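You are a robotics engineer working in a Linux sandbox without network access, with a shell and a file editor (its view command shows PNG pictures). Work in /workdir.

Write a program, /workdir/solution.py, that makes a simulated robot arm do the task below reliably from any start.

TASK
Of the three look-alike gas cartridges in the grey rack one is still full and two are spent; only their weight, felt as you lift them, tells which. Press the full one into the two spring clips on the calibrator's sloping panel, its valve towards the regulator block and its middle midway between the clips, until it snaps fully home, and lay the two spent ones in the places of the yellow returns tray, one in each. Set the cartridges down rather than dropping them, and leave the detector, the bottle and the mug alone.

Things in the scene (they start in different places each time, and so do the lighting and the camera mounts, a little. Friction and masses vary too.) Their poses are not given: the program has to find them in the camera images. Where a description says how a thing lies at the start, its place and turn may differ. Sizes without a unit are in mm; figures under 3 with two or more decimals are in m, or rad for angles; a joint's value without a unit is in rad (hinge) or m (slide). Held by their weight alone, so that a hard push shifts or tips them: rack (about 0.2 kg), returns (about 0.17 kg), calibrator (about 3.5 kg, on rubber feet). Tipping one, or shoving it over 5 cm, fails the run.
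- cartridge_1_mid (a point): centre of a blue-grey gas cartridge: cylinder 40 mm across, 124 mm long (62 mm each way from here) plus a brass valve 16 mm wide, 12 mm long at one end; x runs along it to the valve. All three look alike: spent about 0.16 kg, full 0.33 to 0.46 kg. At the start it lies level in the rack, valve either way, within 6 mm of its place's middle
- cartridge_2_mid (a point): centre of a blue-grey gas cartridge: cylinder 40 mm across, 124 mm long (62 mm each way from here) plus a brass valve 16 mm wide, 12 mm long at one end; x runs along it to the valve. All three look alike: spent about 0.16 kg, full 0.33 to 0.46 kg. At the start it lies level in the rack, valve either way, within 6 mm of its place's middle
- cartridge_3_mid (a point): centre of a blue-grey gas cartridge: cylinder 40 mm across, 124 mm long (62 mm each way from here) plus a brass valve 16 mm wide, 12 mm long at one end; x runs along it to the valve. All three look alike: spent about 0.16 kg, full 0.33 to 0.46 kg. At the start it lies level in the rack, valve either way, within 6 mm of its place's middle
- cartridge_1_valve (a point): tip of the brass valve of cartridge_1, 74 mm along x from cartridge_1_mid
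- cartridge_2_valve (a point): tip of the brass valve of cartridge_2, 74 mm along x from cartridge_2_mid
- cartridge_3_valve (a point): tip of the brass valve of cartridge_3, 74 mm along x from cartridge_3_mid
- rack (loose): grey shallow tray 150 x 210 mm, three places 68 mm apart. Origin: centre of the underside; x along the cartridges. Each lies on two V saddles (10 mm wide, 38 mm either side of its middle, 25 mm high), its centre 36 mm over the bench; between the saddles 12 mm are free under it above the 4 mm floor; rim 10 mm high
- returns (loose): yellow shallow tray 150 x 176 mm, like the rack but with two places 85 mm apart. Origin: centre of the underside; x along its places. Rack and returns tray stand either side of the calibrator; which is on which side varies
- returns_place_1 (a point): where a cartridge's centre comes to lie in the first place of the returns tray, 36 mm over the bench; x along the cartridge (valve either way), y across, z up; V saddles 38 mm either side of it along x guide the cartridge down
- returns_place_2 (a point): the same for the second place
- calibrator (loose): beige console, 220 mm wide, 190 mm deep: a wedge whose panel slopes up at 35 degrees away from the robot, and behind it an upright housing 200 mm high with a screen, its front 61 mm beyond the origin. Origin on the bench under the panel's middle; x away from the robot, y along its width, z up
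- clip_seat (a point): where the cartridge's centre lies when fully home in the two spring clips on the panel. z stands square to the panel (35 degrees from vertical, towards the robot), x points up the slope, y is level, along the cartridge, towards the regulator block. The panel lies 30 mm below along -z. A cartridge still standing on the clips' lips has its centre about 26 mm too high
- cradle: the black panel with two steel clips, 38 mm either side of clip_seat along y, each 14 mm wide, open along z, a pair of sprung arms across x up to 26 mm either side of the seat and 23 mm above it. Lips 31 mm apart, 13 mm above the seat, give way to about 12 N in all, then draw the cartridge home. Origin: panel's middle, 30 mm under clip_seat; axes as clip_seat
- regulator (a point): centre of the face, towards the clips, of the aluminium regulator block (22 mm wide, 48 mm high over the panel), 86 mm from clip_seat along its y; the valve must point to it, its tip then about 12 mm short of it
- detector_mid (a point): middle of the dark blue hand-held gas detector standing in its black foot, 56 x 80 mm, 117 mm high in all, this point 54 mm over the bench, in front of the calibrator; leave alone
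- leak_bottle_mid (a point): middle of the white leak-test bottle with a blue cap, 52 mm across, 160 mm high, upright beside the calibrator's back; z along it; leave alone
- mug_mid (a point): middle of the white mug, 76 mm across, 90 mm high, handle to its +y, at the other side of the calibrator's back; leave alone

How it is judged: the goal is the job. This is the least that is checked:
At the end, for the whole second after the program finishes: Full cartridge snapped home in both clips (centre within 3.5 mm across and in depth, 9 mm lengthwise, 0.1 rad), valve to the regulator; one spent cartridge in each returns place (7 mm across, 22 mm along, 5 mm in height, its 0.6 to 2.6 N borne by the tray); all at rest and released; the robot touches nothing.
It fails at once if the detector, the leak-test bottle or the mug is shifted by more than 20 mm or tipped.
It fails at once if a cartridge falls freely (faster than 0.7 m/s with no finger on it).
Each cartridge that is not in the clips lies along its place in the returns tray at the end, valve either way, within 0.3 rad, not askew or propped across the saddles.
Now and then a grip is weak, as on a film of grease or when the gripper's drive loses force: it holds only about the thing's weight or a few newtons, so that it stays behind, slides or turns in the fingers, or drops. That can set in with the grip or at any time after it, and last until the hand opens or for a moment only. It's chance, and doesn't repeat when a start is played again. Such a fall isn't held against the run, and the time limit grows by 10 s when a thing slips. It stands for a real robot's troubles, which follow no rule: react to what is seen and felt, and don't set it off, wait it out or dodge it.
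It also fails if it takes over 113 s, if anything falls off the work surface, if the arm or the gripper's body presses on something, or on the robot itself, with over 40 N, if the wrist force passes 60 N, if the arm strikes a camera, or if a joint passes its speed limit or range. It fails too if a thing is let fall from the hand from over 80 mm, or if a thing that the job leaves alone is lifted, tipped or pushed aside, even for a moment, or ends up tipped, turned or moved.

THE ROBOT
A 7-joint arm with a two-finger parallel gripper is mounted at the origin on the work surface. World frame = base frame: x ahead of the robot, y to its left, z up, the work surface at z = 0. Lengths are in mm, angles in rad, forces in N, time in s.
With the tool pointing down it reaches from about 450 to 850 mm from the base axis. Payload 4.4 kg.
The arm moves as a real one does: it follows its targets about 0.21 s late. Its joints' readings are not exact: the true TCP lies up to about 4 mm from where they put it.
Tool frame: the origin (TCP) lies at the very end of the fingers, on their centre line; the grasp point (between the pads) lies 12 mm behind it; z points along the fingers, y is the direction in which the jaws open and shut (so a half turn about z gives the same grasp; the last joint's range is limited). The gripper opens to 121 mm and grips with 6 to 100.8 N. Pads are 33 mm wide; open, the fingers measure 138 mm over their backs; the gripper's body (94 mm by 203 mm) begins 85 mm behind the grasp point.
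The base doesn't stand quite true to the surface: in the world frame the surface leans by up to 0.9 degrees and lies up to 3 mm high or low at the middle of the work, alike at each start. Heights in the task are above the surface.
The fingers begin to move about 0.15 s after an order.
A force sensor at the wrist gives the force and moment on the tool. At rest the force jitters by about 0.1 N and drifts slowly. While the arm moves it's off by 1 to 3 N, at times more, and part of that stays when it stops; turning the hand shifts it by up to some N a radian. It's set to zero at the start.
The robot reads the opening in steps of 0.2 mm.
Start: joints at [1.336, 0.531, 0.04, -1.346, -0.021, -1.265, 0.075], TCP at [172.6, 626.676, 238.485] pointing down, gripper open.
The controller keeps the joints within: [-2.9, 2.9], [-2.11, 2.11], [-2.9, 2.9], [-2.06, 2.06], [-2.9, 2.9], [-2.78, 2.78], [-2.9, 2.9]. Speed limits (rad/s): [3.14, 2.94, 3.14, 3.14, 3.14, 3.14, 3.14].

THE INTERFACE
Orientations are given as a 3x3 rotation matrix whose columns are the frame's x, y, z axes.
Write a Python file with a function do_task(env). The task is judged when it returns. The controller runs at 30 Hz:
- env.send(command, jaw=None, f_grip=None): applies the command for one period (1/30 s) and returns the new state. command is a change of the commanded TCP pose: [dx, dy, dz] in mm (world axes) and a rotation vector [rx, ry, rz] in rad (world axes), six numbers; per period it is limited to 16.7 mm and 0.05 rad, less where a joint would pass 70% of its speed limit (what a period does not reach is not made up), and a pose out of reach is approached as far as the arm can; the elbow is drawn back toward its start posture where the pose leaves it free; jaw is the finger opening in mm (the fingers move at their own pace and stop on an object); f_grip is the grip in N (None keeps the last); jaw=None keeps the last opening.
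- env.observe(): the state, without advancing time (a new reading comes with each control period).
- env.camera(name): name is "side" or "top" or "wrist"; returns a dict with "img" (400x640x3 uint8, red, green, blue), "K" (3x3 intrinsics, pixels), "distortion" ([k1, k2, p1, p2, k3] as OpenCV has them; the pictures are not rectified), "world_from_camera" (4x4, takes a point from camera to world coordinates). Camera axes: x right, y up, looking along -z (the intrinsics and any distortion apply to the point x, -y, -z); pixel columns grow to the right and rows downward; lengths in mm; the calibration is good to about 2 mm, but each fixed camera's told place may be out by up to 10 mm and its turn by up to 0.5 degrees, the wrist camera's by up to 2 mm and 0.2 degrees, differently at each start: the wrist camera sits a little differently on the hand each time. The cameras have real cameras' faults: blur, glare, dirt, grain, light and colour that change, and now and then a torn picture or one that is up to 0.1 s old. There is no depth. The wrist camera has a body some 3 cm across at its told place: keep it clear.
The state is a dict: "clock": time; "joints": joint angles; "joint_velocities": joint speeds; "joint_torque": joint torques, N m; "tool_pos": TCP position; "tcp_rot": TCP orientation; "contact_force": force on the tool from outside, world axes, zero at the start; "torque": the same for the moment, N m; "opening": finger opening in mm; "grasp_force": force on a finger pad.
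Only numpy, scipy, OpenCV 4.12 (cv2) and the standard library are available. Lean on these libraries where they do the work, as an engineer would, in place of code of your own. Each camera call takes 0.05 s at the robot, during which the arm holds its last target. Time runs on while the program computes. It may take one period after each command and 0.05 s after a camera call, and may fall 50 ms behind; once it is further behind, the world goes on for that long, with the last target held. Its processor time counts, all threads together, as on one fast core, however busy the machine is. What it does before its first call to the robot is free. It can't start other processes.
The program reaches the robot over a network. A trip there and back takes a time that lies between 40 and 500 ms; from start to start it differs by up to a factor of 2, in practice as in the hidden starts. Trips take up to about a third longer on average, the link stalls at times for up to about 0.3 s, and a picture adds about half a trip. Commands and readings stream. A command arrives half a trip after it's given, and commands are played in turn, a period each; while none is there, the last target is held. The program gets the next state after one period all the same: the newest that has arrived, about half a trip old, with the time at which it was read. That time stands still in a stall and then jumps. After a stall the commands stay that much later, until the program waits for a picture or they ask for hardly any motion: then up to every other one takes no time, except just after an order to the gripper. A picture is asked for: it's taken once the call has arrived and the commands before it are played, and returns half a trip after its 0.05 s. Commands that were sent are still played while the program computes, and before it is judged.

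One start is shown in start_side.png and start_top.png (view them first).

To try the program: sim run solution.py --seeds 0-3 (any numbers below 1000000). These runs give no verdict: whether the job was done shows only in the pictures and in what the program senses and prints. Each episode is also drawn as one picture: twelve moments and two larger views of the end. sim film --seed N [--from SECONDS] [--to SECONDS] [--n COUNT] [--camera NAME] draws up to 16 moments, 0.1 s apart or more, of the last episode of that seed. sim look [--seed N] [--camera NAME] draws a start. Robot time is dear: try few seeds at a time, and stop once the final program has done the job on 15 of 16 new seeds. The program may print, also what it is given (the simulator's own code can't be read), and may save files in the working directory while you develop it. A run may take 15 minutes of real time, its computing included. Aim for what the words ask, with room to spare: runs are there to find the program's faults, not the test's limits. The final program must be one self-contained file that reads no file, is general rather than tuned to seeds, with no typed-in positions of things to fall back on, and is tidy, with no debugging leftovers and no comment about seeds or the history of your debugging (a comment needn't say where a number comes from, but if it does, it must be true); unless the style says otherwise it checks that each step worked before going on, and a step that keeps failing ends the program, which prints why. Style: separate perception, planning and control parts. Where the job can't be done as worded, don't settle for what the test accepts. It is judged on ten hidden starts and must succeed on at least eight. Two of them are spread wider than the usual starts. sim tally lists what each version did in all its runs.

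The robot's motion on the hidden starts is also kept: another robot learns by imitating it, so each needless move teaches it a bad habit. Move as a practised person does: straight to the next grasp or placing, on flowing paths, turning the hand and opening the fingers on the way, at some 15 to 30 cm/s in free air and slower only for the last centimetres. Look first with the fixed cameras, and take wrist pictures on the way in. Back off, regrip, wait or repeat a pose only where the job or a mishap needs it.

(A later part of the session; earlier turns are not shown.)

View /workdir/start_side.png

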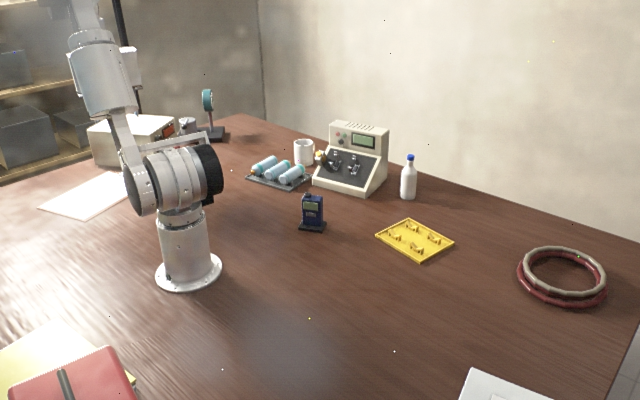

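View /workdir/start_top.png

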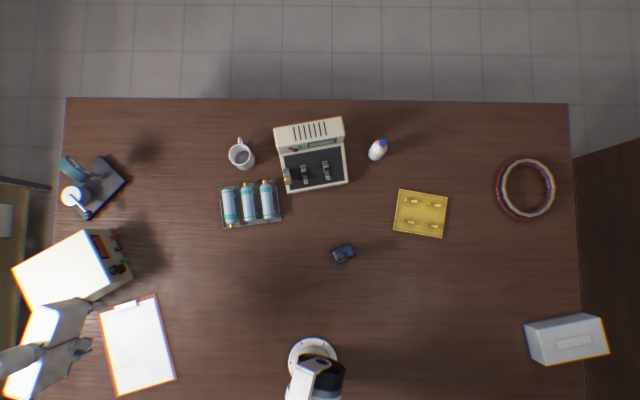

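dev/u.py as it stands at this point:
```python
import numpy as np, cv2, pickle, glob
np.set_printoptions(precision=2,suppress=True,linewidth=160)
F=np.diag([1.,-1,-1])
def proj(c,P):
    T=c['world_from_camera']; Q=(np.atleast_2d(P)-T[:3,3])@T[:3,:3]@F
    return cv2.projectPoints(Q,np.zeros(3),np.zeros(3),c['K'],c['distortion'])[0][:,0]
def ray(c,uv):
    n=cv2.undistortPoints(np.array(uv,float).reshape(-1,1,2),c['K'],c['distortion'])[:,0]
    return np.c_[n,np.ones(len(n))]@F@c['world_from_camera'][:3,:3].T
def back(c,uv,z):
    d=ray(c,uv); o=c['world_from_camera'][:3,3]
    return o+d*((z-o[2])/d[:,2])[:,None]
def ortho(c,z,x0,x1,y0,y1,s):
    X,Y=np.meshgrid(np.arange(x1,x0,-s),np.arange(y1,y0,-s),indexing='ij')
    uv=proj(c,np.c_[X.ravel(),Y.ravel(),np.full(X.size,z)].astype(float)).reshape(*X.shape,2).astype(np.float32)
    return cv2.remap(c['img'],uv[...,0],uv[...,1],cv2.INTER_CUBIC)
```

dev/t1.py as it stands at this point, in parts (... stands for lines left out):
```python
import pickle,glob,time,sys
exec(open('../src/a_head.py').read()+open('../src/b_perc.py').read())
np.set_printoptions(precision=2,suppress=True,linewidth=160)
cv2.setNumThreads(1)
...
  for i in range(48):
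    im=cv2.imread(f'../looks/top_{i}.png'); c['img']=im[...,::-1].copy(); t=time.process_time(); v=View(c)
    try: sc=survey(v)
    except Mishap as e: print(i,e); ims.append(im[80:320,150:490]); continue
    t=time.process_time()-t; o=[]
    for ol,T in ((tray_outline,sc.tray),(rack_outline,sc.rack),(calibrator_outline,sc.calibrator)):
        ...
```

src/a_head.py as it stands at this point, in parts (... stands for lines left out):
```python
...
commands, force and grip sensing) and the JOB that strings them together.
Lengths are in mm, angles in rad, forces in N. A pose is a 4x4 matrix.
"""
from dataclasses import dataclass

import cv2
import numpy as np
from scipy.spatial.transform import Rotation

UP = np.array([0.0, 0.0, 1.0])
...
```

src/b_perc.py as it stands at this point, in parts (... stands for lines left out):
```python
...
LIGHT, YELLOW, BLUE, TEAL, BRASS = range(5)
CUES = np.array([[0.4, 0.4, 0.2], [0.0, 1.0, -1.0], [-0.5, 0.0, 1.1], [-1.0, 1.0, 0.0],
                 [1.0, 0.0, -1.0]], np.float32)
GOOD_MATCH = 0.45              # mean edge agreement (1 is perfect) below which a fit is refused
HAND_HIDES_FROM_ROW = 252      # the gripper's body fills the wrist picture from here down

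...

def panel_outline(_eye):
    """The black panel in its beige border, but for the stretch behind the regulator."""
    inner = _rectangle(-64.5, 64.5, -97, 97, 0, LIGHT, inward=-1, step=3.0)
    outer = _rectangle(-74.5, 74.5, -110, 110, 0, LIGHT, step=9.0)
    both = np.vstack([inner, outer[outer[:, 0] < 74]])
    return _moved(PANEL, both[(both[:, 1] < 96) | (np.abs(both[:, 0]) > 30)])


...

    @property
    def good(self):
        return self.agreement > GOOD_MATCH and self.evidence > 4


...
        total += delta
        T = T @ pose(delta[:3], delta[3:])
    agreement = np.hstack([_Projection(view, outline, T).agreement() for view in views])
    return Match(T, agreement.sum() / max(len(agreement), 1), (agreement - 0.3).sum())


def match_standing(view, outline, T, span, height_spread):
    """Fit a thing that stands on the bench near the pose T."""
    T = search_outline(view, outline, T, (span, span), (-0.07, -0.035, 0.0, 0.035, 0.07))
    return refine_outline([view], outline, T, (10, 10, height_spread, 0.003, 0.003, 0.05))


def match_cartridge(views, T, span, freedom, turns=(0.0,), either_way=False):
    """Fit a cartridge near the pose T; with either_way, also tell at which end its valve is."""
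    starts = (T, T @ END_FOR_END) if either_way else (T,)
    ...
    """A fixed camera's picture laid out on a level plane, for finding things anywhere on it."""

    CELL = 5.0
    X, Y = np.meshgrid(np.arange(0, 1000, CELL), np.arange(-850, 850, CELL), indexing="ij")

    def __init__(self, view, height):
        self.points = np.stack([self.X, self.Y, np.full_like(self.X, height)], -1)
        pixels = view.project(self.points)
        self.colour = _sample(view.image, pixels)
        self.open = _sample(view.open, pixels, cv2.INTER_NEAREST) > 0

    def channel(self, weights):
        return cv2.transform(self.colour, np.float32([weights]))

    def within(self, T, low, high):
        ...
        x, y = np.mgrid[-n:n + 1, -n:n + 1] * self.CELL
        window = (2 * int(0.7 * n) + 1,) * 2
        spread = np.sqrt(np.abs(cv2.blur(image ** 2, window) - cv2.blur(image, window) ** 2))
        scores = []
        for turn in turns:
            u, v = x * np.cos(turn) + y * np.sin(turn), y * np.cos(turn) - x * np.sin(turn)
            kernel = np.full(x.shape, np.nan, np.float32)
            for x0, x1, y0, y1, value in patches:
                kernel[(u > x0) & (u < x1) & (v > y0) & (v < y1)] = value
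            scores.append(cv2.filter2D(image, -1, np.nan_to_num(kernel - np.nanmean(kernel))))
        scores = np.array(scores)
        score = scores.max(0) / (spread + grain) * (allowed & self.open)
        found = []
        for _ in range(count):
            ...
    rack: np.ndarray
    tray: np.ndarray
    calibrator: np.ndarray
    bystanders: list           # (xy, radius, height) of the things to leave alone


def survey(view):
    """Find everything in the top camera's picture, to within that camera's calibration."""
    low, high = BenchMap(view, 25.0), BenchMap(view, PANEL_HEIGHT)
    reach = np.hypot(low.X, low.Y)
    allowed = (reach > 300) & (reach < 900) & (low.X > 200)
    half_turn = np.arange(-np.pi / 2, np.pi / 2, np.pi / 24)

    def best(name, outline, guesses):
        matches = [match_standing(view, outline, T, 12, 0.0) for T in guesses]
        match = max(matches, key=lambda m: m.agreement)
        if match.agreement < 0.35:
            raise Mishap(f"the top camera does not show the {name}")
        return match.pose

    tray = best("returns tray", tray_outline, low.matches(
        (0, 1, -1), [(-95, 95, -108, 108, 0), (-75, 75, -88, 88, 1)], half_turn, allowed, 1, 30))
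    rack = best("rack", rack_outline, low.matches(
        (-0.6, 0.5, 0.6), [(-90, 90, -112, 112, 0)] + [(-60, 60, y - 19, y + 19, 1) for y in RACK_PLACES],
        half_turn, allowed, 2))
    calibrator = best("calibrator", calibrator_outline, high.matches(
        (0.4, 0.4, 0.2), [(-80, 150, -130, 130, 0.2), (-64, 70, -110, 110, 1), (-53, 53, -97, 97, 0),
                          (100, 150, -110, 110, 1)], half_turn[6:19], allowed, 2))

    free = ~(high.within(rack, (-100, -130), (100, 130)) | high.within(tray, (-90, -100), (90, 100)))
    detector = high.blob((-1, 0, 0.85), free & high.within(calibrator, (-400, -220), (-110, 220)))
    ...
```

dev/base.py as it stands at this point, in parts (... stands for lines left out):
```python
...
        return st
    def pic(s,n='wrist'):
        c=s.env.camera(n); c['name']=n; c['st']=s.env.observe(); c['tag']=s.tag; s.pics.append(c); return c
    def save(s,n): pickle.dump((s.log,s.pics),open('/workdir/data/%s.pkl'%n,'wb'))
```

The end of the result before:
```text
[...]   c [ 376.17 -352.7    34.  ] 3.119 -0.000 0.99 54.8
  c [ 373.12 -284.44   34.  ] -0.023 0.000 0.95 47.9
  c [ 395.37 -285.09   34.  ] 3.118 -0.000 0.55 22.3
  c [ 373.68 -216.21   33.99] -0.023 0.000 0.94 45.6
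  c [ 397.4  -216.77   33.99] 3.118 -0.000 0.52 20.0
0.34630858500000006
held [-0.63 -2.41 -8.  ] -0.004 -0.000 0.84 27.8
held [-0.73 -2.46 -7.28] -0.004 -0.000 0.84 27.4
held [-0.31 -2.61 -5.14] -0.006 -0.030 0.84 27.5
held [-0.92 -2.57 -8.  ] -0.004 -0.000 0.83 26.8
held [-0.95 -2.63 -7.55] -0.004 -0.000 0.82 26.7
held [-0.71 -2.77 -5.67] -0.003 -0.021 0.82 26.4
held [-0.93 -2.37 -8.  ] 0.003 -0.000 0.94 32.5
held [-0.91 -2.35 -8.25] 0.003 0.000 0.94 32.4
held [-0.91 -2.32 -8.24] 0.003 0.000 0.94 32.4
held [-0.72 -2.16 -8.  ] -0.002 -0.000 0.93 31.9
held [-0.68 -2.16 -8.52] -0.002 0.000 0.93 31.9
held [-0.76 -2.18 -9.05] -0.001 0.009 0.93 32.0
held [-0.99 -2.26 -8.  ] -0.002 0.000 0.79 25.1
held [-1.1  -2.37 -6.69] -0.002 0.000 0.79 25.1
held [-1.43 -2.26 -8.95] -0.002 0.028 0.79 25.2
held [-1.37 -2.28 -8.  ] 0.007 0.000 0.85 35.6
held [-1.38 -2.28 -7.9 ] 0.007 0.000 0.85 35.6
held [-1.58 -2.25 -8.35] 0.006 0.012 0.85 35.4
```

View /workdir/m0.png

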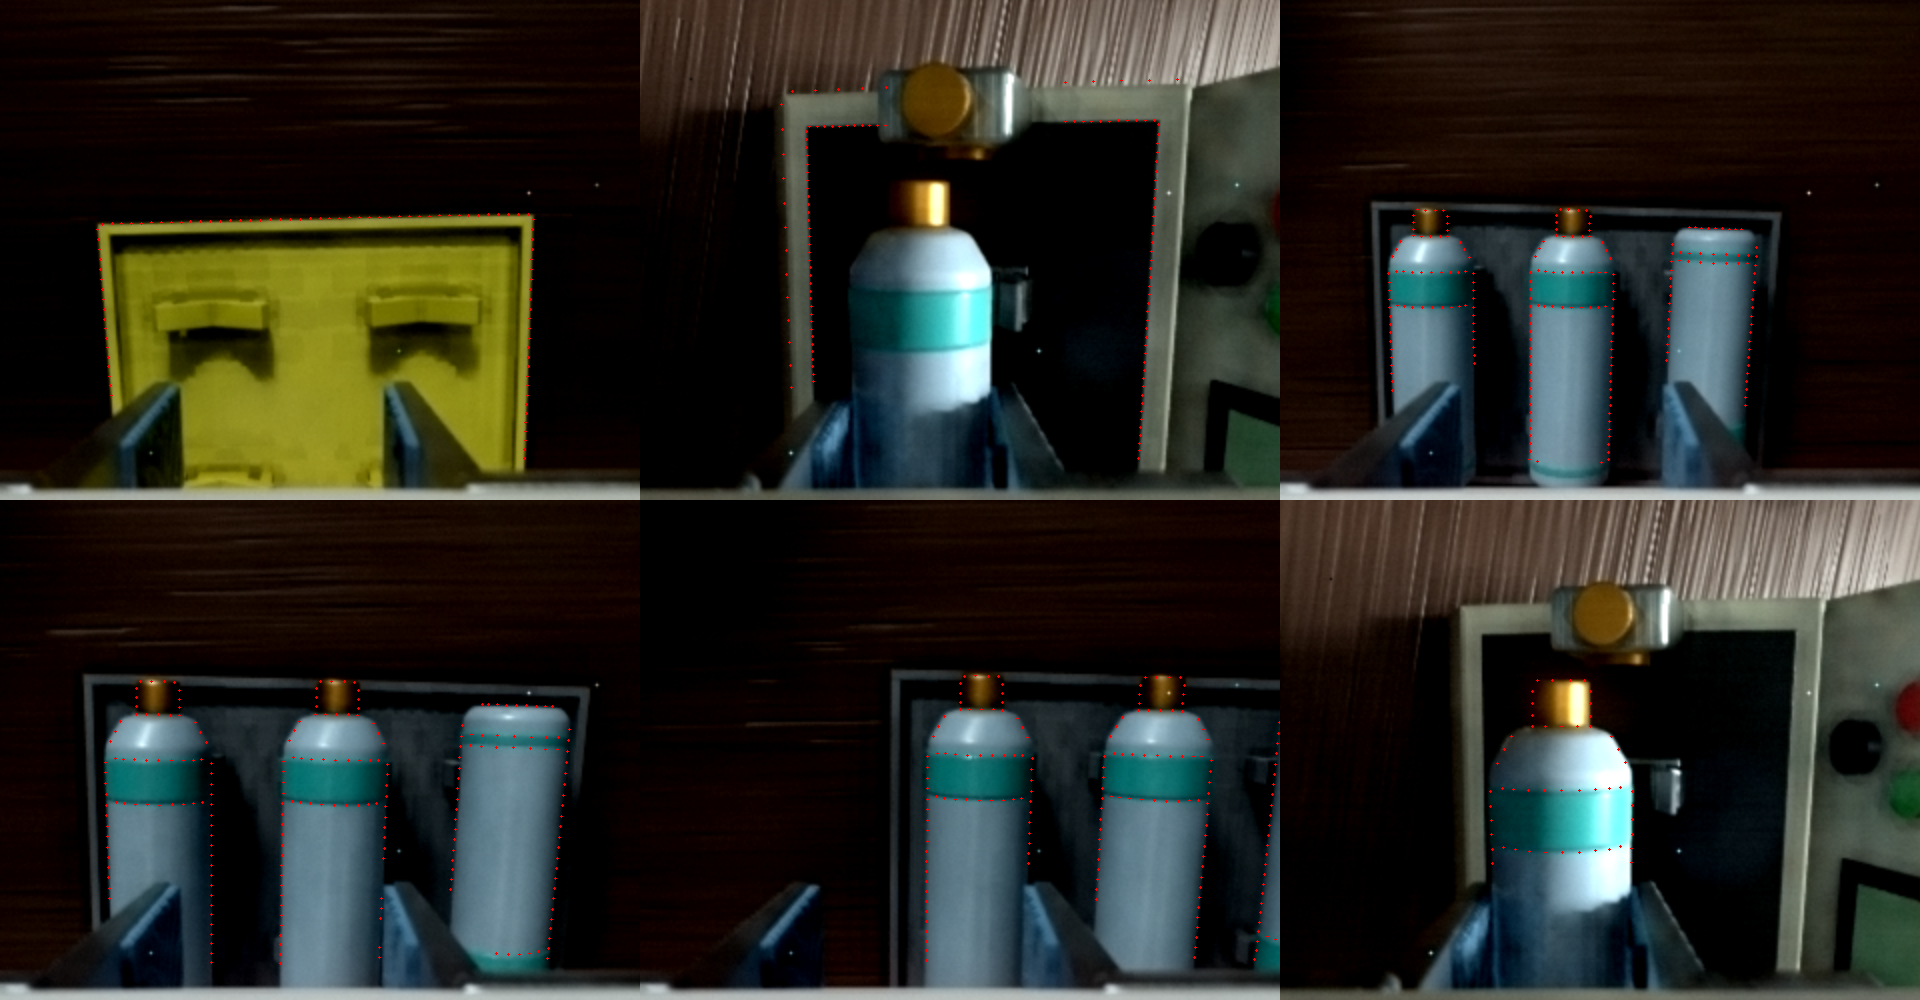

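```bash
cd /workdir; python3 - <<'E'
s=open('src/a_head.py').read()
s=s.replace("from dataclasses import dataclass\n","from dataclasses import dataclass, field\n").replace("from scipy.spatial","from scipy import fft, ndimage\nfrom scipy.spatial")
open('src/a_head.py','w').write(s)
s=open('src/b_perc.py').read()
s=s.replace("GOOD_MATCH = 0.45 ","GOOD_MATCH = 0.62 ")
s=s.replace("-97, 97, 0, LIGHT, inward=-1","-98, 98, 0, LIGHT, inward=-1").replace("_rectangle(-74.5, 74.5, -110, 110, 0, LIGHT, step=9.0)","_rectangle(-73.5, 74.5, -108, 108, 0, LIGHT, step=9.0)").replace("both[:, 1] < 96","both[:, 1] < 97.5")
s=s.replace("(agreement - 0.3).sum())","(agreement - 0.5).sum())").replace("self.evidence > 4","self.evidence > 3")
s=s.replace("""        scores = []
""","""        spectrum = fft.rfft2(image)
        scores = []
""")
s=s.replace("""            scores.append(cv2.filter2D(image, -1, np.nan_to_num(kernel - np.nanmean(kernel))))
        scores = np.array(scores)
""","""            kernel = fft.rfft2(np.nan_to_num(kernel - np.nanmean(kernel)), image.shape)
            scores.append(fft.irfft2(spectrum * kernel.conj()))
        scores = np.roll(scores, (n, n), (1, 2))
""")
s=s.replace("np.arange(0, 1000, CELL), np.arange(-850, 850, CELL)","np.arange(0, 1000, CELL), np.arange(-800, 800, CELL)")
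s=s.replace("""        self.colour = _sample(view.image, pixels)
        self.open = _sample(view.open, pixels, cv2.INTER_NEAREST) > 0
""","""        self.open = _sample(view.open, pixels, cv2.INTER_NEAREST) > 0
        self.colour = _sample(view.image, pixels)
        self.colour[~self.open] = np.median(self.colour[self.open][::16], 0)
""")
s=s.replace("match.agreement < 0.35","not match.good")
s+='''def see_rack(view, rack):
    """The rack's pose and its three cartridges' poses from a wrist view, or None."""
    match = match_standing(view, rack_outline, rack, 26, 5.0)
    along = apply(inv(match.pose), rack[:3, 3])[0]
    cartridges = [match_cartridge([view], match.pose @ pose((along, y, SADDLE_HEIGHT)), (30, 0),
                                  (10, 0.5, 0, 0, 0, 0.005), either_way=True) for y in RACK_PLACES]
    seen = [c.pose[:3, 3] for c in cartridges if c.good]
    if not match.good or len(seen) < 2:
        return None
    along = apply(inv(match.pose), seen)[:, 0].mean()
    rack = match.pose @ pose((along, 0, 0))
    return rack, [c.pose if c.good else rack @ pose((0, y, SADDLE_HEIGHT))
                  for c, y in zip(cartridges, RACK_PLACES)]


def see_in_hand(view, expected):
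    """The pose in the hand of the cartridge between the fingers, or None.

    Depth and pitch are seen less well than the rest, so they change only on clear evidence.
    """
    start = view.hand @ expected
    loose = (10, 3, 10, 0, 0.2, 0.02)
    match = match_cartridge([view], start, (9, 4.5), loose)
    change = inv(start) @ match.pose
    if match.good and abs(change[2, 3]) < 5 and abs(change[2, 0]) < 0.09 and abs(change[0, 3]) < 6:
        match = refine_outline([view], cartridge_outline, start @ pose((*change[:2, 3], 0)),
                               (10, 3, 0, 0, 0, 0.02))
    else:
        starts = [start @ pose((0, 0, z), (0, pitch, 0))
                  for z, pitch in ((-8, 0), (0, 0), (13, 0), (26, 0), (0, -0.3), (0, 0.3), (0, -0.6), (0, 0.6))]
        match = max((match_cartridge([view], T, (21, 4.5), loose, either_way=True) for T in starts),
                    key=lambda m: m.evidence)
    return inv(view.hand) @ match.pose if match.good else None


def find_stray(view, others):
    """The best cartridge in the picture that is none of the others, or None."""
    bench = BenchMap(view, 30.0)
    allowed = (np.hypot(bench.X, bench.Y) > 250) & (bench.X > 100)
    for T in others:
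        allowed &= ~bench.within(T, (-70, -24), (70, 24))
    guesses = bench.matches((-0.8, 0.5, 0.5), [(-80, 80, -36, 36, 0), (-60, 60, -19, 19, 1)],
                            np.arange(0, np.pi, np.pi / 20), allowed, 5)
    matches = [match_cartridge([view], shifted(T, 30 * UP), (18, 6), (10, 10, 10, 0, 0.1, 0.1),
                               (-0.07, 0.0, 0.07), either_way=True) for T in guesses]
    matches = [m for m in matches if m.good
               and all(np.linalg.norm(m.pose[:2, 3] - T[:2, 3]) > 25 for T in others)]
    return max(matches, key=lambda m: m.evidence).pose if matches else None


def see_stray(view, guess, eye):
    """A cartridge of unknown height that lies on the line from eye through guess, or None."""
    ray = guess[:3, 3] - eye
    starts = [shifted(guess, ray * (z - guess[2, 3]) / ray[2]) for z in (20, 40, 62, 85, 110)]
    match = max((match_cartridge([view], T, (21, 18), (10, 10, 15, 0, 0.15, 0.1), (-0.06, 0.0, 0.06),
                                 either_way=True) for T in starts), key=lambda m: m.evidence)
    return match.pose if match.good else None


'''
open('src/b_perc.py','w').write(s)
E
cat > src/c_plan.py <<'E'
# ---------------------------------------------------------------------------------------------
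# PLANNING
# ---------------------------------------------------------------------------------------------
# A stance is a hand pose as six numbers that can be interpolated without winding up the wrist:
# position, heading of the hand's x axis (within a half turn of straight outwards), tilt vector.

PERIOD = 1 / 30
TRAVEL_SPEED, TURN_SPEED = 280.0, 1.0
OPENING = 62.0                 # the fingers then pass midway between neighbours in the rack
GRASP_DEPTH = 9.0              # of the cartridge's axis behind the fingertips
CLIP_TILT = 0.37               # less than the panel's slope, to keep the wrist from straightening
SHOULDER, WRIST_TO_TCP, NEAREST_WRIST = np.array([0.0, 0.0, 287.0]), 376.0, 465.0
POINTING_DOWN = pose(rotvec=(np.pi, 0, 0))


def hand_rotations(stances):
    stances = np.atleast_2d(stances)
    tilt = Rotation.from_rotvec(np.pad(stances[:, 4:], ((0, 0), (0, 1))))
    return (tilt * Rotation.from_rotvec(stances[:, 3:4] * UP)).as_matrix() @ POINTING_DOWN[:3, :3]


def hand_of(stance):
    T = pose(stance[:3])
    T[:3, :3] = hand_rotations(stance)[0]
    return T


def stance_of(hand):
    axis = np.cross(-UP, hand[:3, 2])
    size = np.linalg.norm(axis)
    tilt = axis * np.arctan2(size, -hand[2, 2]) / max(size, 1e-12)
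    outwards = heading(hand[:3, 3])
    yaw = outwards + wrap(heading(pose(rotvec=-tilt)[:3, :3] @ hand[:3, 0]) - outwards)
    return np.array([*hand[:3, 3], yaw, *tilt[:2]])


def offset(stance, shift):
    return stance + np.pad(shift, (0, 3))


def backed_off(stance, distance):
    return offset(stance, -distance * hand_of(stance)[:3, 2])


def upright(T):
    """The same cartridge pose, rolled about its axis so that z points as far up as it can."""
    x = T[:3, 0]
    y = unit(np.cross(UP, x))
    result = T.copy()
    result[:3, :3] = np.column_stack([x, y, np.cross(x, y)])
    return result


def _grid(xs, ys, zs):
    return np.stack(np.meshgrid(xs, ys, zs), -1).reshape(-1, 3).astype(float)


BODY_POINTS = np.vstack([_grid((-47, 0, 47), np.linspace(-102, 102, 7), (-97,)),
                         _grid((-47, 47), (-102, 0, 102), (-150,)), _grid((85,), (9,), (-195,))])
FINGER_POINTS = _grid((-17, 17), (-OPENING / 2 - 8, OPENING / 2 + 8), (0, -30, -60))
CARTRIDGE_POINTS = np.vstack([_grid(np.linspace(-62, 62, 5), (-14, 14), (-20,)), [(74, 0, -8)]])


class Obstacles:
    """Boxes and upright cylinders around everything that stands on the bench."""

    def __init__(self, scene, cartridges):
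        panel = scene.calibrator @ PANEL
        boxes = [(scene.calibrator, (52, -110, 0), (129, 110, 200)),
                 (panel, (-75, -110, -90), (75, 110, 0)),
                 (panel, (-26, -45, 0), (26, 45, 53)),
                 (panel, (-20, 84, 0), (20, 110, 60)),
                 (scene.rack, (-75, -105, 0), (75, 105, 10)),
                 (scene.tray, (-75, -88, 0), (75, 88, 10))]
        boxes += [(T, (-62, -RADIUS, -RADIUS), (74, RADIUS, RADIUS)) for T in cartridges]
        self.boxes = [(inv(T @ pose(np.add(low, high) / 2)), np.subtract(high, low) / 2)
                      for T, low, high in boxes]
        self.cylinders = scene.bystanders

    def clearance(self, stances, points):
        """For each stance, the least distance of the hand's points to anything (< 0: inside)."""
        world = points @ hand_rotations(stances).transpose(0, 2, 1) + stances[:, None, :3]
        x, y, z = world.transpose(2, 0, 1).astype(np.float32)
        gaps = [[np.abs(x * row[0] + y * row[1] + z * row[2] + row[3]) - h
                 for row, h in zip(T.tolist(), half.tolist())] for T, half in self.boxes]
        gaps += [[np.hypot(x - float(xy[0]), y - float(xy[1])) - radius, z - height]
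                 for xy, radius, height in self.cylinders]
        least = z
        for gap in gaps:
            outside = np.sqrt(sum(np.maximum(g, 0) ** 2 for g in gap))
            least = np.minimum(least, outside + np.minimum(np.maximum.reduce(gap), 0))
        return least.min(1)


def grip_pose(pitch, end_for_end):
    """A cartridge's pose in the hand when it is gripped at its middle."""
    T = pose((0, 0, -GRASP_DEPTH), (0, pitch, 0)) @ POINTING_DOWN
    return T @ END_FOR_END if end_for_end else T


def choose_stance(options, obstacles):
    """The best of some (cartridge pose, pose in the hand): a hand near upright, clear, in reach.

    A cartridge is round, so the hand may also lean about its axis.
    """
    candidates = [(upright(T) @ pose(rotvec=(roll, 0, 0)) @ inv(held), held)
                  for T, held in options
                  for roll in (0, -0.08, 0.08, -0.16, 0.16, -0.25, 0.25, -0.37, 0.37, -0.55, 0.55)]
    stances = np.array([stance_of(hand) for hand, _ in candidates])
    wrists = np.array([apply(hand, (0, 0, -WRIST_TO_TCP)) for hand, _ in candidates])
    span = np.linalg.norm(wrists - SHOULDER, axis=1)
    twist = np.abs(stances[:, 3] - np.arctan2(stances[:, 1], stances[:, 0]))
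    cost = (np.sum(stances[:, 4:] ** 2, 1) / 0.2 ** 2 + twist ** 2
            + np.array([held[2, 0] / 0.15 for _, held in candidates]) ** 2
            + (np.maximum(NEAREST_WRIST - span, 0) / 12) ** 2 + (np.maximum(span - 860, 0) / 12) ** 2
            + (np.maximum(22 - obstacles.clearance(stances, BODY_POINTS), 0) / 5) ** 2
            + (np.maximum(4 - obstacles.clearance(stances, FINGER_POINTS), 0) / 2) ** 2)
    return stances[cost.argmin()], candidates[cost.argmin()][1]


def plan_grasp(cartridge, obstacles):
    """The stance in which to close the fingers, and the cartridge's pose in the hand."""
    outwards = heading(cartridge[:3, 3])
    facing = np.cos(heading(cartridge[:3, 0]) - outwards)
    ways = [flip for flip in (False, True) if (-facing if flip else facing) > -0.3]
    return choose_stance([(cartridge, grip_pose(pitch, flip))
                          for flip in ways for pitch in (0, -0.08, 0.08, -0.16, 0.16)], obstacles)


def plan_laying(place, held, obstacles):
    return choose_stance([(place, held), (place @ END_FOR_END, held)], obstacles)[0]


def plan_seating(calibrator, held):
    return stance_of(upright(calibrator @ SEAT) @ pose(rotvec=(-CLIP_TILT, 0, 0)) @ inv(held))


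def carried_over(stance, old, new):
    """The stance that has to the pose new the relation that the given one has to the pose old."""
    return stance_of(new @ inv(old) @ hand_of(stance))


def plan_route(start, goal, obstacles, held=None):
    """Waypoints from start to goal: direct, but around the base and taut over what is between."""
    points = np.vstack([BODY_POINTS, FINGER_POINTS]
                       + ([] if held is None else [apply(held, CARTRIDGE_POINTS)]))
    line = np.linspace(start, goal, 21)
    radius = np.hypot(line[:, 0], line[:, 1])
    ends = np.linspace(min(radius[0], 450), min(radius[-1], 450), len(line))
    line[:, :2] *= np.maximum(ends / radius, 1)[:, None]
    run = np.concatenate([[0], np.cumsum(np.linalg.norm(np.diff(line[:, :2], axis=0), axis=1) + 1e-3)])

    lifts = np.arange(0, 190, 12.0)
    raised = line[:, None] + np.outer(lifts, (0, 0, 1, 0, 0, 0))
    room = obstacles.clearance(raised.reshape(-1, 6), points).reshape(len(line), -1)
    margin = np.minimum(32, np.minimum(room[0, 0] + 0.4 * run, room[-1, 0] + 0.4 * (run[-1] - run)))
    enough = room >= margin[:, None]
    enough[:, -1] = True
    z = line[:, 2] + lifts[enough.argmax(1)]

    i = 0
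    while i < len(line) - 1:                       # upper hull of the heights that are needed
        slopes = (z[i + 1:] - z[i]) / (run[i + 1:] - run[i])
        j = i + 1 + slopes.argmax()
        z[i:j] = z[i] + slopes.max() * (run[i:j] - run[i])
        i = j
    line[:, 2] = z
    return list(line[1:])


def trajectory(start, legs, blend=0.4):
    """One stance per period along legs of (stance, speed), corners rounded over blend seconds."""
    stances = np.array([start] + [stance for stance, _ in legs])
    steps = np.diff(stances, axis=0)
    durations = np.maximum(np.linalg.norm(steps[:, :3], axis=1) / [speed for _, speed in legs],
                           np.linalg.norm(steps[:, 3:], axis=1) / TURN_SPEED)
    times = np.concatenate([[0], np.cumsum(durations + 1e-6)])
    half = int(round(blend / PERIOD / 2))
    clock = np.arange(-half + 2, int(times[-1] / PERIOD) + half + 1) * PERIOD
    path = np.column_stack([np.interp(clock, times, column) for column in stances.T])
    window = np.hanning(2 * half + 1)
    return ndimage.convolve1d(path, window / window.sum(), axis=0, mode="nearest")


E
cat > src/d_ctrl.py <<'E'
# ---------------------------------------------------------------------------------------------
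# CONTROL
# ---------------------------------------------------------------------------------------------

FIRM_GRIP = 40.0
LIGHT_GRIP = 8.0               # lets a cartridge yield in the fingers as it meets the saddles
GRIPPED = (36.0, 44.0)         # openings that mean a cartridge is between the pads
BUMP_FORCE = 20.0
GRAVITY = 9.81


class Dropped(Mishap):
    """The fingers have lost the cartridge."""


class Arm:
    """Streams stances to the robot and watches the wrist force and the fingers."""

    def __init__(self, env):
        self.env = env
        self.state = env.observe()
        self.history = [self.state]
        self.stance = stance_of(self.hand)
        self.velocity = np.zeros(6)
        self.holding = False

    @property
    def hand(self):
        T = pose(self.state["tool_pos"])
        T[:3, :3] = self.state["tcp_rot"]
        return T

    @property
    def force(self):
        return np.asarray(self.state["contact_force"])

    @property
    def moving(self):
        return np.abs(self.state["joint_velocities"]).max() > 0.03

    def step(self, stance, jaw=None, grip=None):
        before, after = hand_rotations(np.array([self.stance, stance]))
        turn = cv2.Rodrigues(after @ before.T)[0].ravel()
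        self.velocity = stance - self.stance
        self.stance = stance
        self.state = self.env.send(np.concatenate([self.velocity[:3], turn]), jaw, grip)
        if self.state["clock"] > self.history[-1]["clock"]:
            self.history.append(self.state)
        if self.holding and self.state["opening"] < GRIPPED[0]:
            self.holding = False
            where = self.hand
            self.brake()
            raise Dropped("the cartridge slipped out of the fingers", where)

    def brake(self):
        velocity = self.velocity
        for share in np.linspace(1, 0, 9)[1:]:
            self.step(self.stance + share * velocity)

    def hold(self, seconds, jaw=None, grip=None):
        for _ in range(max(1, round(seconds / PERIOD))):
            self.step(self.stance, jaw, grip)

    def hold_until(self, condition, timeout):
        end = self.state["clock"] + timeout
        while not condition():
            if self.state["clock"] > end:
                return False
            self.step(self.stance)
        return True

    def follow(self, path, until=None, jaw=None, grip=None):
        """Play a trajectory. Stops early, and returns True, once until() holds."""
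        for stance in path:
            self.step(stance, jaw, grip)
            if until is not None and until():
                return True
            if np.linalg.norm(self.force) > BUMP_FORCE:
                self.recoil()
                raise Mishap("the hand bumped into something")
        return False

    def recoil(self):
        """Take the target back to just short of where the hand has been stopped."""
        goal = offset(stance_of(self.hand), 3 * unit(self.force))
        for stance in np.linspace(self.stance, goal, 4)[1:]:
            self.step(stance)
        self.hold_until(lambda: np.linalg.norm(self.force) < BUMP_FORCE / 2, 1.0)

    def settle(self):
        """Wait for the arm to arrive. Motion that the controller has cut short is written off."""
        def lag():
            return np.abs((stance_of(self.hand) - self.stance) * (1, 1, 1, 150, 150, 150)).max()
        if not self.hold_until(lambda: lag() < 2.5 and not self.moving, 1.5):
            self.stance = stance_of(self.hand)

    def wrist_view(self, pause=0.25):
        """A wrist picture, taken when the lagging arm has as good as stopped."""
        self.hold(pause)
        shot = self.env.camera("wrist")
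        self.state = self.env.observe()
        if np.abs(self.state["joint_velocities"]).max() > 0.08:
            self.settle()
            shot = self.env.camera("wrist")
            self.state = self.env.observe()
        view = WristView(shot, self.hand, self.state["opening"])
        if np.linalg.norm(self.hand[:3, 3] - self.stance[:3]) > 3:
            self.settle()
        return view

    def top_view(self):
        return View(self.env.camera("top"))

    def grasp(self):
        """Close on a cartridge. Returns the vertical force read just before the fingers met it."""
        self.hold(PERIOD, jaw=20.0, grip=FIRM_GRIP)
        self.hold_until(lambda: self.state["opening"] < GRIPPED[1], 1.5)
        empty = [s["contact_force"][2] for s in self.history if s["opening"] > GRIPPED[1] + 3][-5:]
        firm = self.hold_until(lambda: self.state["grasp_force"] > 0.6 * FIRM_GRIP, 0.4)
        if not GRIPPED[0] < self.state["opening"] < GRIPPED[1]:
            raise Mishap("the fingers did not close on a cartridge")
        if not firm:
            raise Mishap("the grip is weak")
        self.holding = True
        return np.mean(empty)

    def release(self):
        self.holding = False
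        self.hold(PERIOD, jaw=OPENING, grip=FIRM_GRIP)

    def weigh(self, empty):
        """Mass of the cartridge in kg, given the vertical force of the empty hand."""
        self.settle()
        first = len(self.history) - 1
        self.hold_until(lambda: len(self.history) > first + 5, 1.0)
        return (empty - np.mean([s["contact_force"][2] for s in self.history[first:]])) / GRAVITY

    def lay_down(self, goal, hover):
        """Lower the cartridge to the stance goal, feeling for the saddles. True if they are felt."""
        rest = self.force[2]

        def touching():
            return self.force[2] - rest > (3.0 if self.hand[2, 3] < goal[2] + 6 else 7.0)
        path = trajectory(self.stance, [(offset(goal, 0.55 * hover * UP), 130), (offset(goal, 3 * UP), 80),
                                        (offset(goal, -9 * UP), 7)])
        near = np.argmax(path[:, 2] < goal[2] + 12)
        return self.follow(path[:near], touching) or self.follow(path[near:], touching, grip=LIGHT_GRIP)

    def press_home(self, goal, normal):
        """Press the cartridge into the clips, goal being the stance for it as seen. True on a snap.

        The seat is hard and the readings come late, so the press does not feel for the seat
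        itself: it ends one lip height below the level at which the lips began to resist.
        """
        rest = self.force @ normal
        top, speed, floor = LIPS_OVER_SEAT + 7, 24.0, 7.0
        path = trajectory(self.stance, [(offset(goal, (top + 8) * normal), 110), (goal, speed)])
        self.follow(path[(path[:, :3] - goal[:3]) @ normal > top - 3])
        level = (self.stance - goal)[:3] @ normal
        heights, forces, snapped = [], [], False
        while level > floor or not snapped:
            heights.append((self.hand[:3, 3] - goal[:3]) @ normal)
            forces.append(self.force @ normal - rest)
            if forces[-1] > BUMP_FORCE:
                self.recoil()
                break
            if not snapped and max(forces) > 4 and forces[-1] < 0.3 * max(forces):
                snapped = True
                peak = int(np.argmax(forces))
                rising = np.maximum.accumulate(forces[:peak + 1])
                lips = np.interp(forces[peak] / 2, rising, heights[:peak + 1])
                floor = np.clip(lips - LIPS_OVER_SEAT + 0.8, -6, level)
            elif not snapped and heights[-1] < floor + 3:
                if heights[-1] < -3.5:
                    break
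                floor = max(floor - 0.3, -5.0)
            level = max(floor, level - min(speed, 4 + 5 * (level - floor)) * PERIOD)
            self.step(offset(goal, level * normal))
        return snapped


E
cat > src/e_job.py <<'E'
# ---------------------------------------------------------------------------------------------
# THE JOB
# ---------------------------------------------------------------------------------------------

HOVER = 85.0                   # how far short of a grasp or a placing the wrist picture is taken
CLIP_HOVER = 72.0
WEIGHING_LIFT = 42.0
SPENT_MASS, FULL_MASS = (0.10, 0.22), (0.28, 0.55)
TRIES = 5


@dataclass(eq=False)
class Cartridge:
    pose: np.ndarray           # where it lies, or last lay; x towards the valve
    full: bool = None
    lost: bool = False         # it has to be searched for
    slipped: bool = False      # it has fallen at some time
    doubts: int = 0            # weighings that fitted neither kind
    place: float = None        # its place in the tray
    views: list = field(default_factory=list)      # earlier pictures of it where it lies as a stray


class Job:
    def __init__(self, env):
        self.arm = Arm(env)
        self.scene = self.look(self.arm.top_view, survey, "the bench")
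        self.top_error = None      # of the top camera, known after the first wrist picture
        self.homes = [self.scene.rack @ pose((0, y, SADDLE_HEIGHT)) for y in RACK_PLACES]
        self.cartridges = [Cartridge(T) for T in self.homes]
        self.held = None           # pose in the hand of the cartridge being carried
        self.exit = 0.0            # how far the hand must back out before it may travel

    def run(self):
        waiting = list(self.cartridges)
        while waiting:
            cartridge = min(waiting, key=lambda c: np.linalg.norm(c.pose[:3, 3] - self.arm.stance[:3]))
            self.deliver(cartridge)
            waiting.remove(cartridge)
        self.arm.follow(trajectory(self.arm.stance, [(backed_off(self.arm.stance, HOVER), 180)]))
        self.arm.settle()

    def deliver(self, cartridge):
        for _ in range(TRIES):
            try:
                if cartridge.lost:
                    self.search(cartridge)
                    if self.delivered(cartridge):
                        return
                self.pick(cartridge)
                (self.clip_in if cartridge.full else self.lay_in_tray)(cartridge)
                return
            except Mishap as mishap:
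                reason = mishap.args[0]
                print(f"{self.arm.state['clock']:.1f} s: {reason}")
                self.let_go(cartridge, mishap)
        raise Failure(f"a cartridge could not be delivered in {TRIES} tries: {reason}")

    # -- looking and moving ---------------------------------------------------------------------

    @staticmethod
    def look(take, read, what):
        """read() a picture; a picture may be faulty, so up to three are taken."""
        for _ in range(3):
            result = read(take())
            if result is not None:
                return result
        raise Mishap(f"could not make out {what}")

    def others(self, cartridge):
        return [c.pose for c in self.cartridges if c is not cartridge]

    def obstacles(self, cartridge):
        return Obstacles(self.scene, self.others(cartridge))

    def travel(self, goal, cartridge):
        """Back out of the last grasp or placing and go on to the stance goal in one flowing move."""
        arm = self.arm
        clear = backed_off(arm.stance, self.exit)
        route = plan_route(clear, goal, self.obstacles(cartridge), self.held if arm.holding else None)
        legs = [(clear, 190)] + [(stance, TRAVEL_SPEED) for stance in route]
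        self.exit = 0.0
        arm.follow(trajectory(arm.stance, legs, blend=0.6), jaw=None if arm.holding else OPENING)

    def look_past_load(self, outline, guess, what):
        """One picture gives the held cartridge's pose in the hand and the pose of its target."""
        def read(view):
            held = see_in_hand(view, self.held)
            if held is None:
                return None
            view.hide(view.hand @ held, (-64, -22, -8), (76, 22, 20))
            match = match_standing(view, outline, guess, 20, 5.0)
            return (held, match.pose) if match.good else None
        self.held, found = self.look(self.arm.wrist_view, read, what)
        return found

    # -- picking --------------------------------------------------------------------------------

    def see_before_grasp(self, cartridge):
        def read(view):
            if cartridge.views:
                match = match_cartridge(cartridge.views + [view], cartridge.pose, (9, 9),
                                        (10, 10, 10, 0, 0.15, 0.1))
            else:
                match = match_cartridge([view], cartridge.pose, (15, 9), (10, 5, 0, 0, 0, 0.03),
                                        either_way=True)
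            return match.pose if match.good else None

        if self.top_error is None:
            rack, self.homes = self.look(self.arm.wrist_view, lambda v: see_rack(v, self.scene.rack),
                                         "the cartridges in the rack")
            self.top_error = (self.scene.rack[:3, 3] - rack[:3, 3]) * (1, 1, 0)
            self.scene = self.scene.corrected(rack, -self.top_error)
            for each, T in zip(self.cartridges, self.homes):
                each.pose = T
        else:
            cartridge.lost = True
            cartridge.pose = self.look(self.arm.wrist_view, read, "the cartridge")
            cartridge.lost = False

    def pick(self, cartridge):
        """Grasp the cartridge and, unless the others have settled the question, weigh it."""
        arm = self.arm
        grasp, held = plan_grasp(cartridge.pose, self.obstacles(cartridge))
        self.travel(backed_off(grasp, HOVER), cartridge)
        expected = cartridge.pose
        self.see_before_grasp(cartridge)
        if expected[:3, 0] @ cartridge.pose[:3, 0] < 0:
            expected, held = expected @ END_FOR_END, held @ END_FOR_END
        grasp, self.held = carried_over(grasp, upright(expected), upright(cartridge.pose)), held

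        self.exit = HOVER
        arm.follow(trajectory(arm.stance, [(backed_off(grasp, 50), 130),
                                           (grasp, 30 if cartridge.views else 95)]))
        known = [c.full for c in self.cartridges if c is not cartridge]
        if not any(c.slipped for c in self.cartridges) and (True in known or known == [False, False]):
            cartridge.full = True not in known
            arm.hold(0.1)
            arm.grasp()
            self.exit = 62.0
        else:
            arm.hold(0.25)
            empty = arm.grasp()
            arm.follow(trajectory(grasp, [(backed_off(grasp, WEIGHING_LIFT), 110)]))
            self.exit = 12.0
            self.classify(cartridge, arm.weigh(empty), known)

    def classify(self, cartridge, mass, known):
        print(f"{self.arm.state['clock']:.1f} s: weighed {mass:.2f} kg")
        full = bool(mass > (SPENT_MASS[1] + FULL_MASS[0]) / 2)
        low, high = FULL_MASS if full else SPENT_MASS
        if not low < mass < high and cartridge.doubts < 2:
            cartridge.doubts += 1
            raise Mishap("the weight fits neither a full nor a spent cartridge")
        if (full and True in known) or (not full and known == [False, False]):
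            raise Failure("the weights do not show one full and two spent cartridges")
        cartridge.full = full

    # -- placing --------------------------------------------------------------------------------

    def target(self, cartridge):
        if cartridge.full:
            return self.scene.calibrator @ SEAT
        return self.scene.tray @ pose((0, cartridge.place, SADDLE_HEIGHT))

    def delivered(self, cartridge):
        """Whether the cartridge's pose is that of its target, as far as a picture can tell."""
        if not cartridge.full and cartridge.place is None:
            return False
        error = inv(self.target(cartridge)) @ cartridge.pose
        limits = (7, 5, 9) if cartridge.full else (16, 6, 7)
        along = error[0, 0] if cartridge.full else abs(error[0, 0])
        return bool(np.all(np.abs(error[:3, 3]) < limits) and along > np.cos(0.13))

    def lay_in_tray(self, cartridge):
        if cartridge.place is None:
            free = [y for y in TRAY_PLACES if all(c.place != y for c in self.cartridges)]
            cartridge.place = max(free, key=lambda y: abs(apply(self.scene.tray, (0, y, 0))[1]))

        def stance():
            return plan_laying(self.target(cartridge), self.held, self.obstacles(cartridge))
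        self.travel(offset(stance(), HOVER * UP), cartridge)
        self.scene.tray = self.look_past_load(tray_outline, self.scene.tray, "the returns tray")
        goal = stance()
        cartridge.pose = hand_of(goal) @ self.held
        self.arm.lay_down(goal)
        self.release_and_check(cartridge, "the cartridge does not lie in its place in the tray")

    def clip_in(self, cartridge):
        for _ in range(2):         # a second time if the valve turns out to be at the other end
            normal = self.target(cartridge)[:3, 2]
            self.travel(offset(plan_seating(self.scene.calibrator, self.held), CLIP_HOVER * normal),
                        cartridge)
            self.scene.calibrator = self.look_past_load(panel_outline, self.scene.calibrator, "the panel")
            goal = plan_seating(self.scene.calibrator, self.held)
            if abs(goal[3] - self.arm.stance[3]) < 1:
                break
        if abs(self.held[2, 0]) > 0.28 or abs(self.held[0, 3]) > 12:
            raise Mishap("the cartridge has shifted too far in the fingers to go into the clips")
        cartridge.pose = self.target(cartridge) @ pose((0, 0, LIPS_OVER_SEAT))
        snapped = self.arm.press_home(goal, self.target(cartridge)[:3, 2])
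        self.release_and_check(cartridge, "the cartridge has not gone home in the clips")

    def release_and_check(self, cartridge, complaint):
        """Open the fingers and, while they open, see where the cartridge has come to lie."""
        self.arm.release()
        self.exit = 55.0
        cartridge.lost, cartridge.views = True, []
        view = self.arm.wrist_view(pause=0.3)
        held = see_in_hand(view, self.held)
        if held is not None:
            cartridge.pose, cartridge.lost = upright(view.hand @ held), False
        if cartridge.lost or not self.delivered(cartridge):
            cartridge.views = [] if cartridge.lost else [view]
            raise Mishap(complaint)

    # -- mishaps --------------------------------------------------------------------------------

    def let_go(self, cartridge, mishap):
        """Bring the hand to an open, empty state from which the cartridge can be tried again."""
        arm = self.arm
        if arm.holding:
            try:
                self.put_back(cartridge)
            except Dropped as dropped:
                mishap = dropped
        if isinstance(mishap, Dropped):
            away = mishap.args[1][:3, 3] - cartridge.pose[:3, 3]
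            cartridge.lost = np.hypot(*away[:2]) > 25 or away[2] > 70
            cartridge.slipped = True
            self.exit = max(0.0, 60 - (arm.stance[2] - cartridge.pose[2, 3]))
        arm.release()
        arm.hold_until(lambda: arm.state["opening"] > GRIPPED[1] + 5, 1.0)

    def put_back(self, cartridge):
        """Lay the held cartridge in its place in the rack."""
        home = self.homes[self.cartridges.index(cartridge)]
        goal = plan_laying(home, self.held, self.obstacles(cartridge))
        if np.linalg.norm((goal - self.arm.stance)[:2]) > 20:
            self.travel(offset(goal, HOVER * UP), cartridge)
        self.arm.settle()
        cartridge.pose, cartridge.views = upright(hand_of(goal) @ self.held), []
        self.arm.lay_down(goal)
        self.exit = HOVER

    def search(self, cartridge):
        """Find a fallen cartridge: under the hand, else from above, else with the arm aside."""
        arm = self.arm
        others = self.others(cartridge)

        def from_wrist():
            view = arm.wrist_view()
            return find_stray(view, others), view.centre

        def from_top():
            view = arm.top_view()
            guess = find_stray(view, [shifted(T, self.top_error) for T in others])
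            return None if guess is None else shifted(guess, -self.top_error), view.centre

        def from_top_with_arm_aside():
            bearing = -0.9 if arm.stance[1] > 0 else 0.9
            self.travel(np.array([500 * np.cos(bearing), 500 * np.sin(bearing), 220, bearing, 0, 0]),
                        cartridge)
            arm.settle()
            return from_top()

        for attempt in (from_wrist, from_top, from_top_with_arm_aside):
            guess, eye = attempt()
            if guess is not None:
                break
        else:
            raise Mishap("the fallen cartridge is nowhere to be seen")
        grasp, _ = plan_grasp(guess, self.obstacles(cartridge))
        self.travel(stance_of(hand_of(grasp) @ pose((-25, 0, -HOVER - 85))), cartridge)
        view = arm.wrist_view()
        found = see_stray(view, guess, eye)
        if found is None:
            raise Mishap("the fallen cartridge is not where it seemed to be")
        cartridge.pose, cartridge.views, cartridge.lost = upright(found), [view], False


def do_task(env):
    try:
        Job(env).run()
        print("Done: the full cartridge is in the clips and the spent ones are in the tray.")
    except (Failure, Mishap) as trouble:
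        print(f"Stopped: {trouble.args[0]}.")
E
python3 - <<'E'
s=open('src/b_perc.py').read()
s=s.replace("""things to leave alone

""","""things to leave alone

    def corrected(self, rack, shift):
        \"\"\"The scene with the rack as measured, and all else moved by a shift in the plane.\"\"\"
        return Scene(rack, shifted(self.tray, shift), shifted(self.calibrator, shift),
                     [(xy + shift[:2], *size) for xy, *size in self.bystanders])

""")
s=s.replace('''    def best(name, outline, guesses):
        matches = [match_standing(view, outline, T, 12, 0.0) for T in guesses]
        match = max(matches, key=lambda m: m.agreement)
        if not match.good:
            raise Mishap(f"the top camera does not show the {name}")
        return match.pose
''','''    def best(outline, guesses):
        match = None
        for T in guesses:
            match = match_standing(view, outline, T, 10, 0.0, (-0.04, 0.04))
            if match.agreement > 0.8:
                return match.pose
        return None
'''.replace("        match = None\n",""))
s=s.replace('best("returns tray", ','best(').replace('best("rack", ','best(').replace('best("calibrator", ','best(')
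s=s.replace("half_turn, allowed, 1, 30","half_turn, allowed, 3, 30").replace("half_turn, allowed, 2))","half_turn, allowed, 3))").replace("half_turn[6:19], allowed, 2))\n","half_turn[6:19], allowed, 3))\n    if tray is None or rack is None or calibrator is None:\n        return None\n")
s=s.replace("to within that camera's calibration.","to within that camera's calibration, or None.")
s=s.replace("span, height_spread):","span, height_spread, turns=(-0.04, 0.0, 0.04)):").replace("(span, span), (-0.07, -0.035, 0.0, 0.035, 0.07))","(span, span), turns, 2.5)")
open('src/b_perc.py','w').write(s)
s=open('src/d_ctrl.py').read()
s=s.replace("def lay_down(self, goal, hover):","def lay_down(self, goal):").replace("(offset(goal, 0.55 * hover * UP), 130)","(offset(goal, 0.5 * (self.stance[2] - goal[2]) * UP), 130)")
open('src/d_ctrl.py','w').write(s)
E
cat > dev/rec.py <<'E'


import pickle as _pk, time as _tm
_do_task = do_task
_NOTES=[]
class _Rec:
    def __init__(s,env): s.env=env; s.log=[]; s.pics=[]
    def observe(s): return s.env.observe()
    def send(s,c,jaw=None,f=None):
        st=s.env.send(c,jaw,f); s.log.append(dict(st,cmd=c,jaw=jaw,f=f)); return st
    def camera(s,n):
        c=s.env.camera(n); s.pics.append(dict(c,name=n,st=s.env.observe(),i=len(s.log))); return c
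def _wrap(name,fmt,owner=None):
    f=getattr(owner,name) if owner else globals()[name]
    def g(*a,**k):
        t=_tm.process_time(); r=f(*a,**k); _NOTES.append((name,len(_E.log),len(_E.pics),_tm.process_time()-t,fmt(a,r))); return r
    setattr(owner,name,g) if owner else globals().__setitem__(name,g)
def _p(T): return None if T is None else '%s yaw %.3f pit %.3f'%(T[:3,3].round(1),heading(T[:,0]),T[2,0])
_m=lambda a,r:'%s a%.2f e%.1f'%(_p(r.pose),r.agreement,r.evidence)
_wrap('match_standing',lambda a,r:a[1].__name__+' from '+_p(a[2])+' -> '+_m(a,r)); _wrap('match_cartridge',_m)
_wrap('see_in_hand',lambda a,r:'%s -> %s'%(_p(a[1]),_p(r))); _wrap('survey',lambda a,r:''); _wrap('plan_route',lambda a,r:'maxz %.0f goal %s'%(max(s[2] for s in r),a[1].round(2)))
_wrap('choose_stance',lambda a,r:str(r[0].round(2))); _wrap('find_stray',lambda a,r:_p(r)); _wrap('see_stray',lambda a,r:_p(r))
_wrap('lay_down',lambda a,r:'felt %s at %.1f cmd %.1f'%(r,a[0].hand[2,3]-a[1][2],a[0].stance[2]-a[1][2]),Arm)
_wrap('press_home',lambda a,r:(r,float((a[0].stance-a[1])[:3]@a[2]),a[1],a[2]),Arm)
_wrap('delivered',lambda a,r:'%s %s'%(r,_p(inv(a[0].target(a[1]))@a[1].pose) if a[1].full or a[1].place else ''),Job)
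def do_task(env):
    global _E
    _E=_Rec(env); n='r%d'%(_tm.time_ns()//1000%10**10); print('rec',n)
    try: _do_task(_E)
    finally: _pk.dump((_E.log,_E.pics,_NOTES),open('/workdir/data/%s.pkl'%n,'wb'))
E
cat > build.sh <<'E'
cd /workdir; cat src/a_head.py src/b_perc.py src/c_plan.py src/d_ctrl.py src/e_job.py > solution.py; cat solution.py dev/rec.py > dev/run.py
E
cat > dev/show.py <<'E'
import sys
from u import *
for n in sys.argv[1:]:
    l,p,N=pickle.load(open(f'/workdir/data/{n}.pkl','rb')); print('==',n)
    for name,i,j,t,s in N: print('%5.1f p%d %s %.0fms'%(l[i-1]['clock'] if i else 0,j-1,name,t*1000),s)
    print('qd at pics',np.array([np.abs(c['st']['joint_velocities']).max() for c in p])*100)
    q=np.array([s['joints'] for s in l]); print(q.min(0),q.max(0))
ims=[c['img'][:280,::,::-1] for c in p if c['name']=='wrist']; ims+=[ims[0]*0]*(-len(ims)%3)
cv2.imwrite('/workdir/m0.png',np.vstack([np.hstack(ims[r:r+3]) for r in range(0,len(ims),3)]))
E
sh build.sh; cd dev; sed -i 's/    except Mishap as e:/    except AttributeError as e:/' t1.py; OMP_NUM_THREADS=1 python3 t1.py | awk '{print $1,$2,$7,$11,$15,$16}' | tr '\n' ';'; cd ..; sim run dev/run.py --seeds 0
```

```text
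seed 0: ran (2.73 s, 0.38 s of it while the program computed)
  peaks (forces smoothed over 0.04 s; joint_speed as a share of its limit): {'wrist_N': 0.04, 'joint_speed': 0.0}
  printed:
    rec r1260167555
    Stopped: could not make out the bench.
1 run
Traceback (most recent call last):
  File "/workdir/dev/t1.py", line 16, in <module>
    for ol,T in ((tray_outline,sc.tray),(rack_outline,sc.rack),(calibrator_outline,sc.calibrator)):
                               ^^^^^^^
AttributeError: 'NoneType' object has no attribute 'tray'
```

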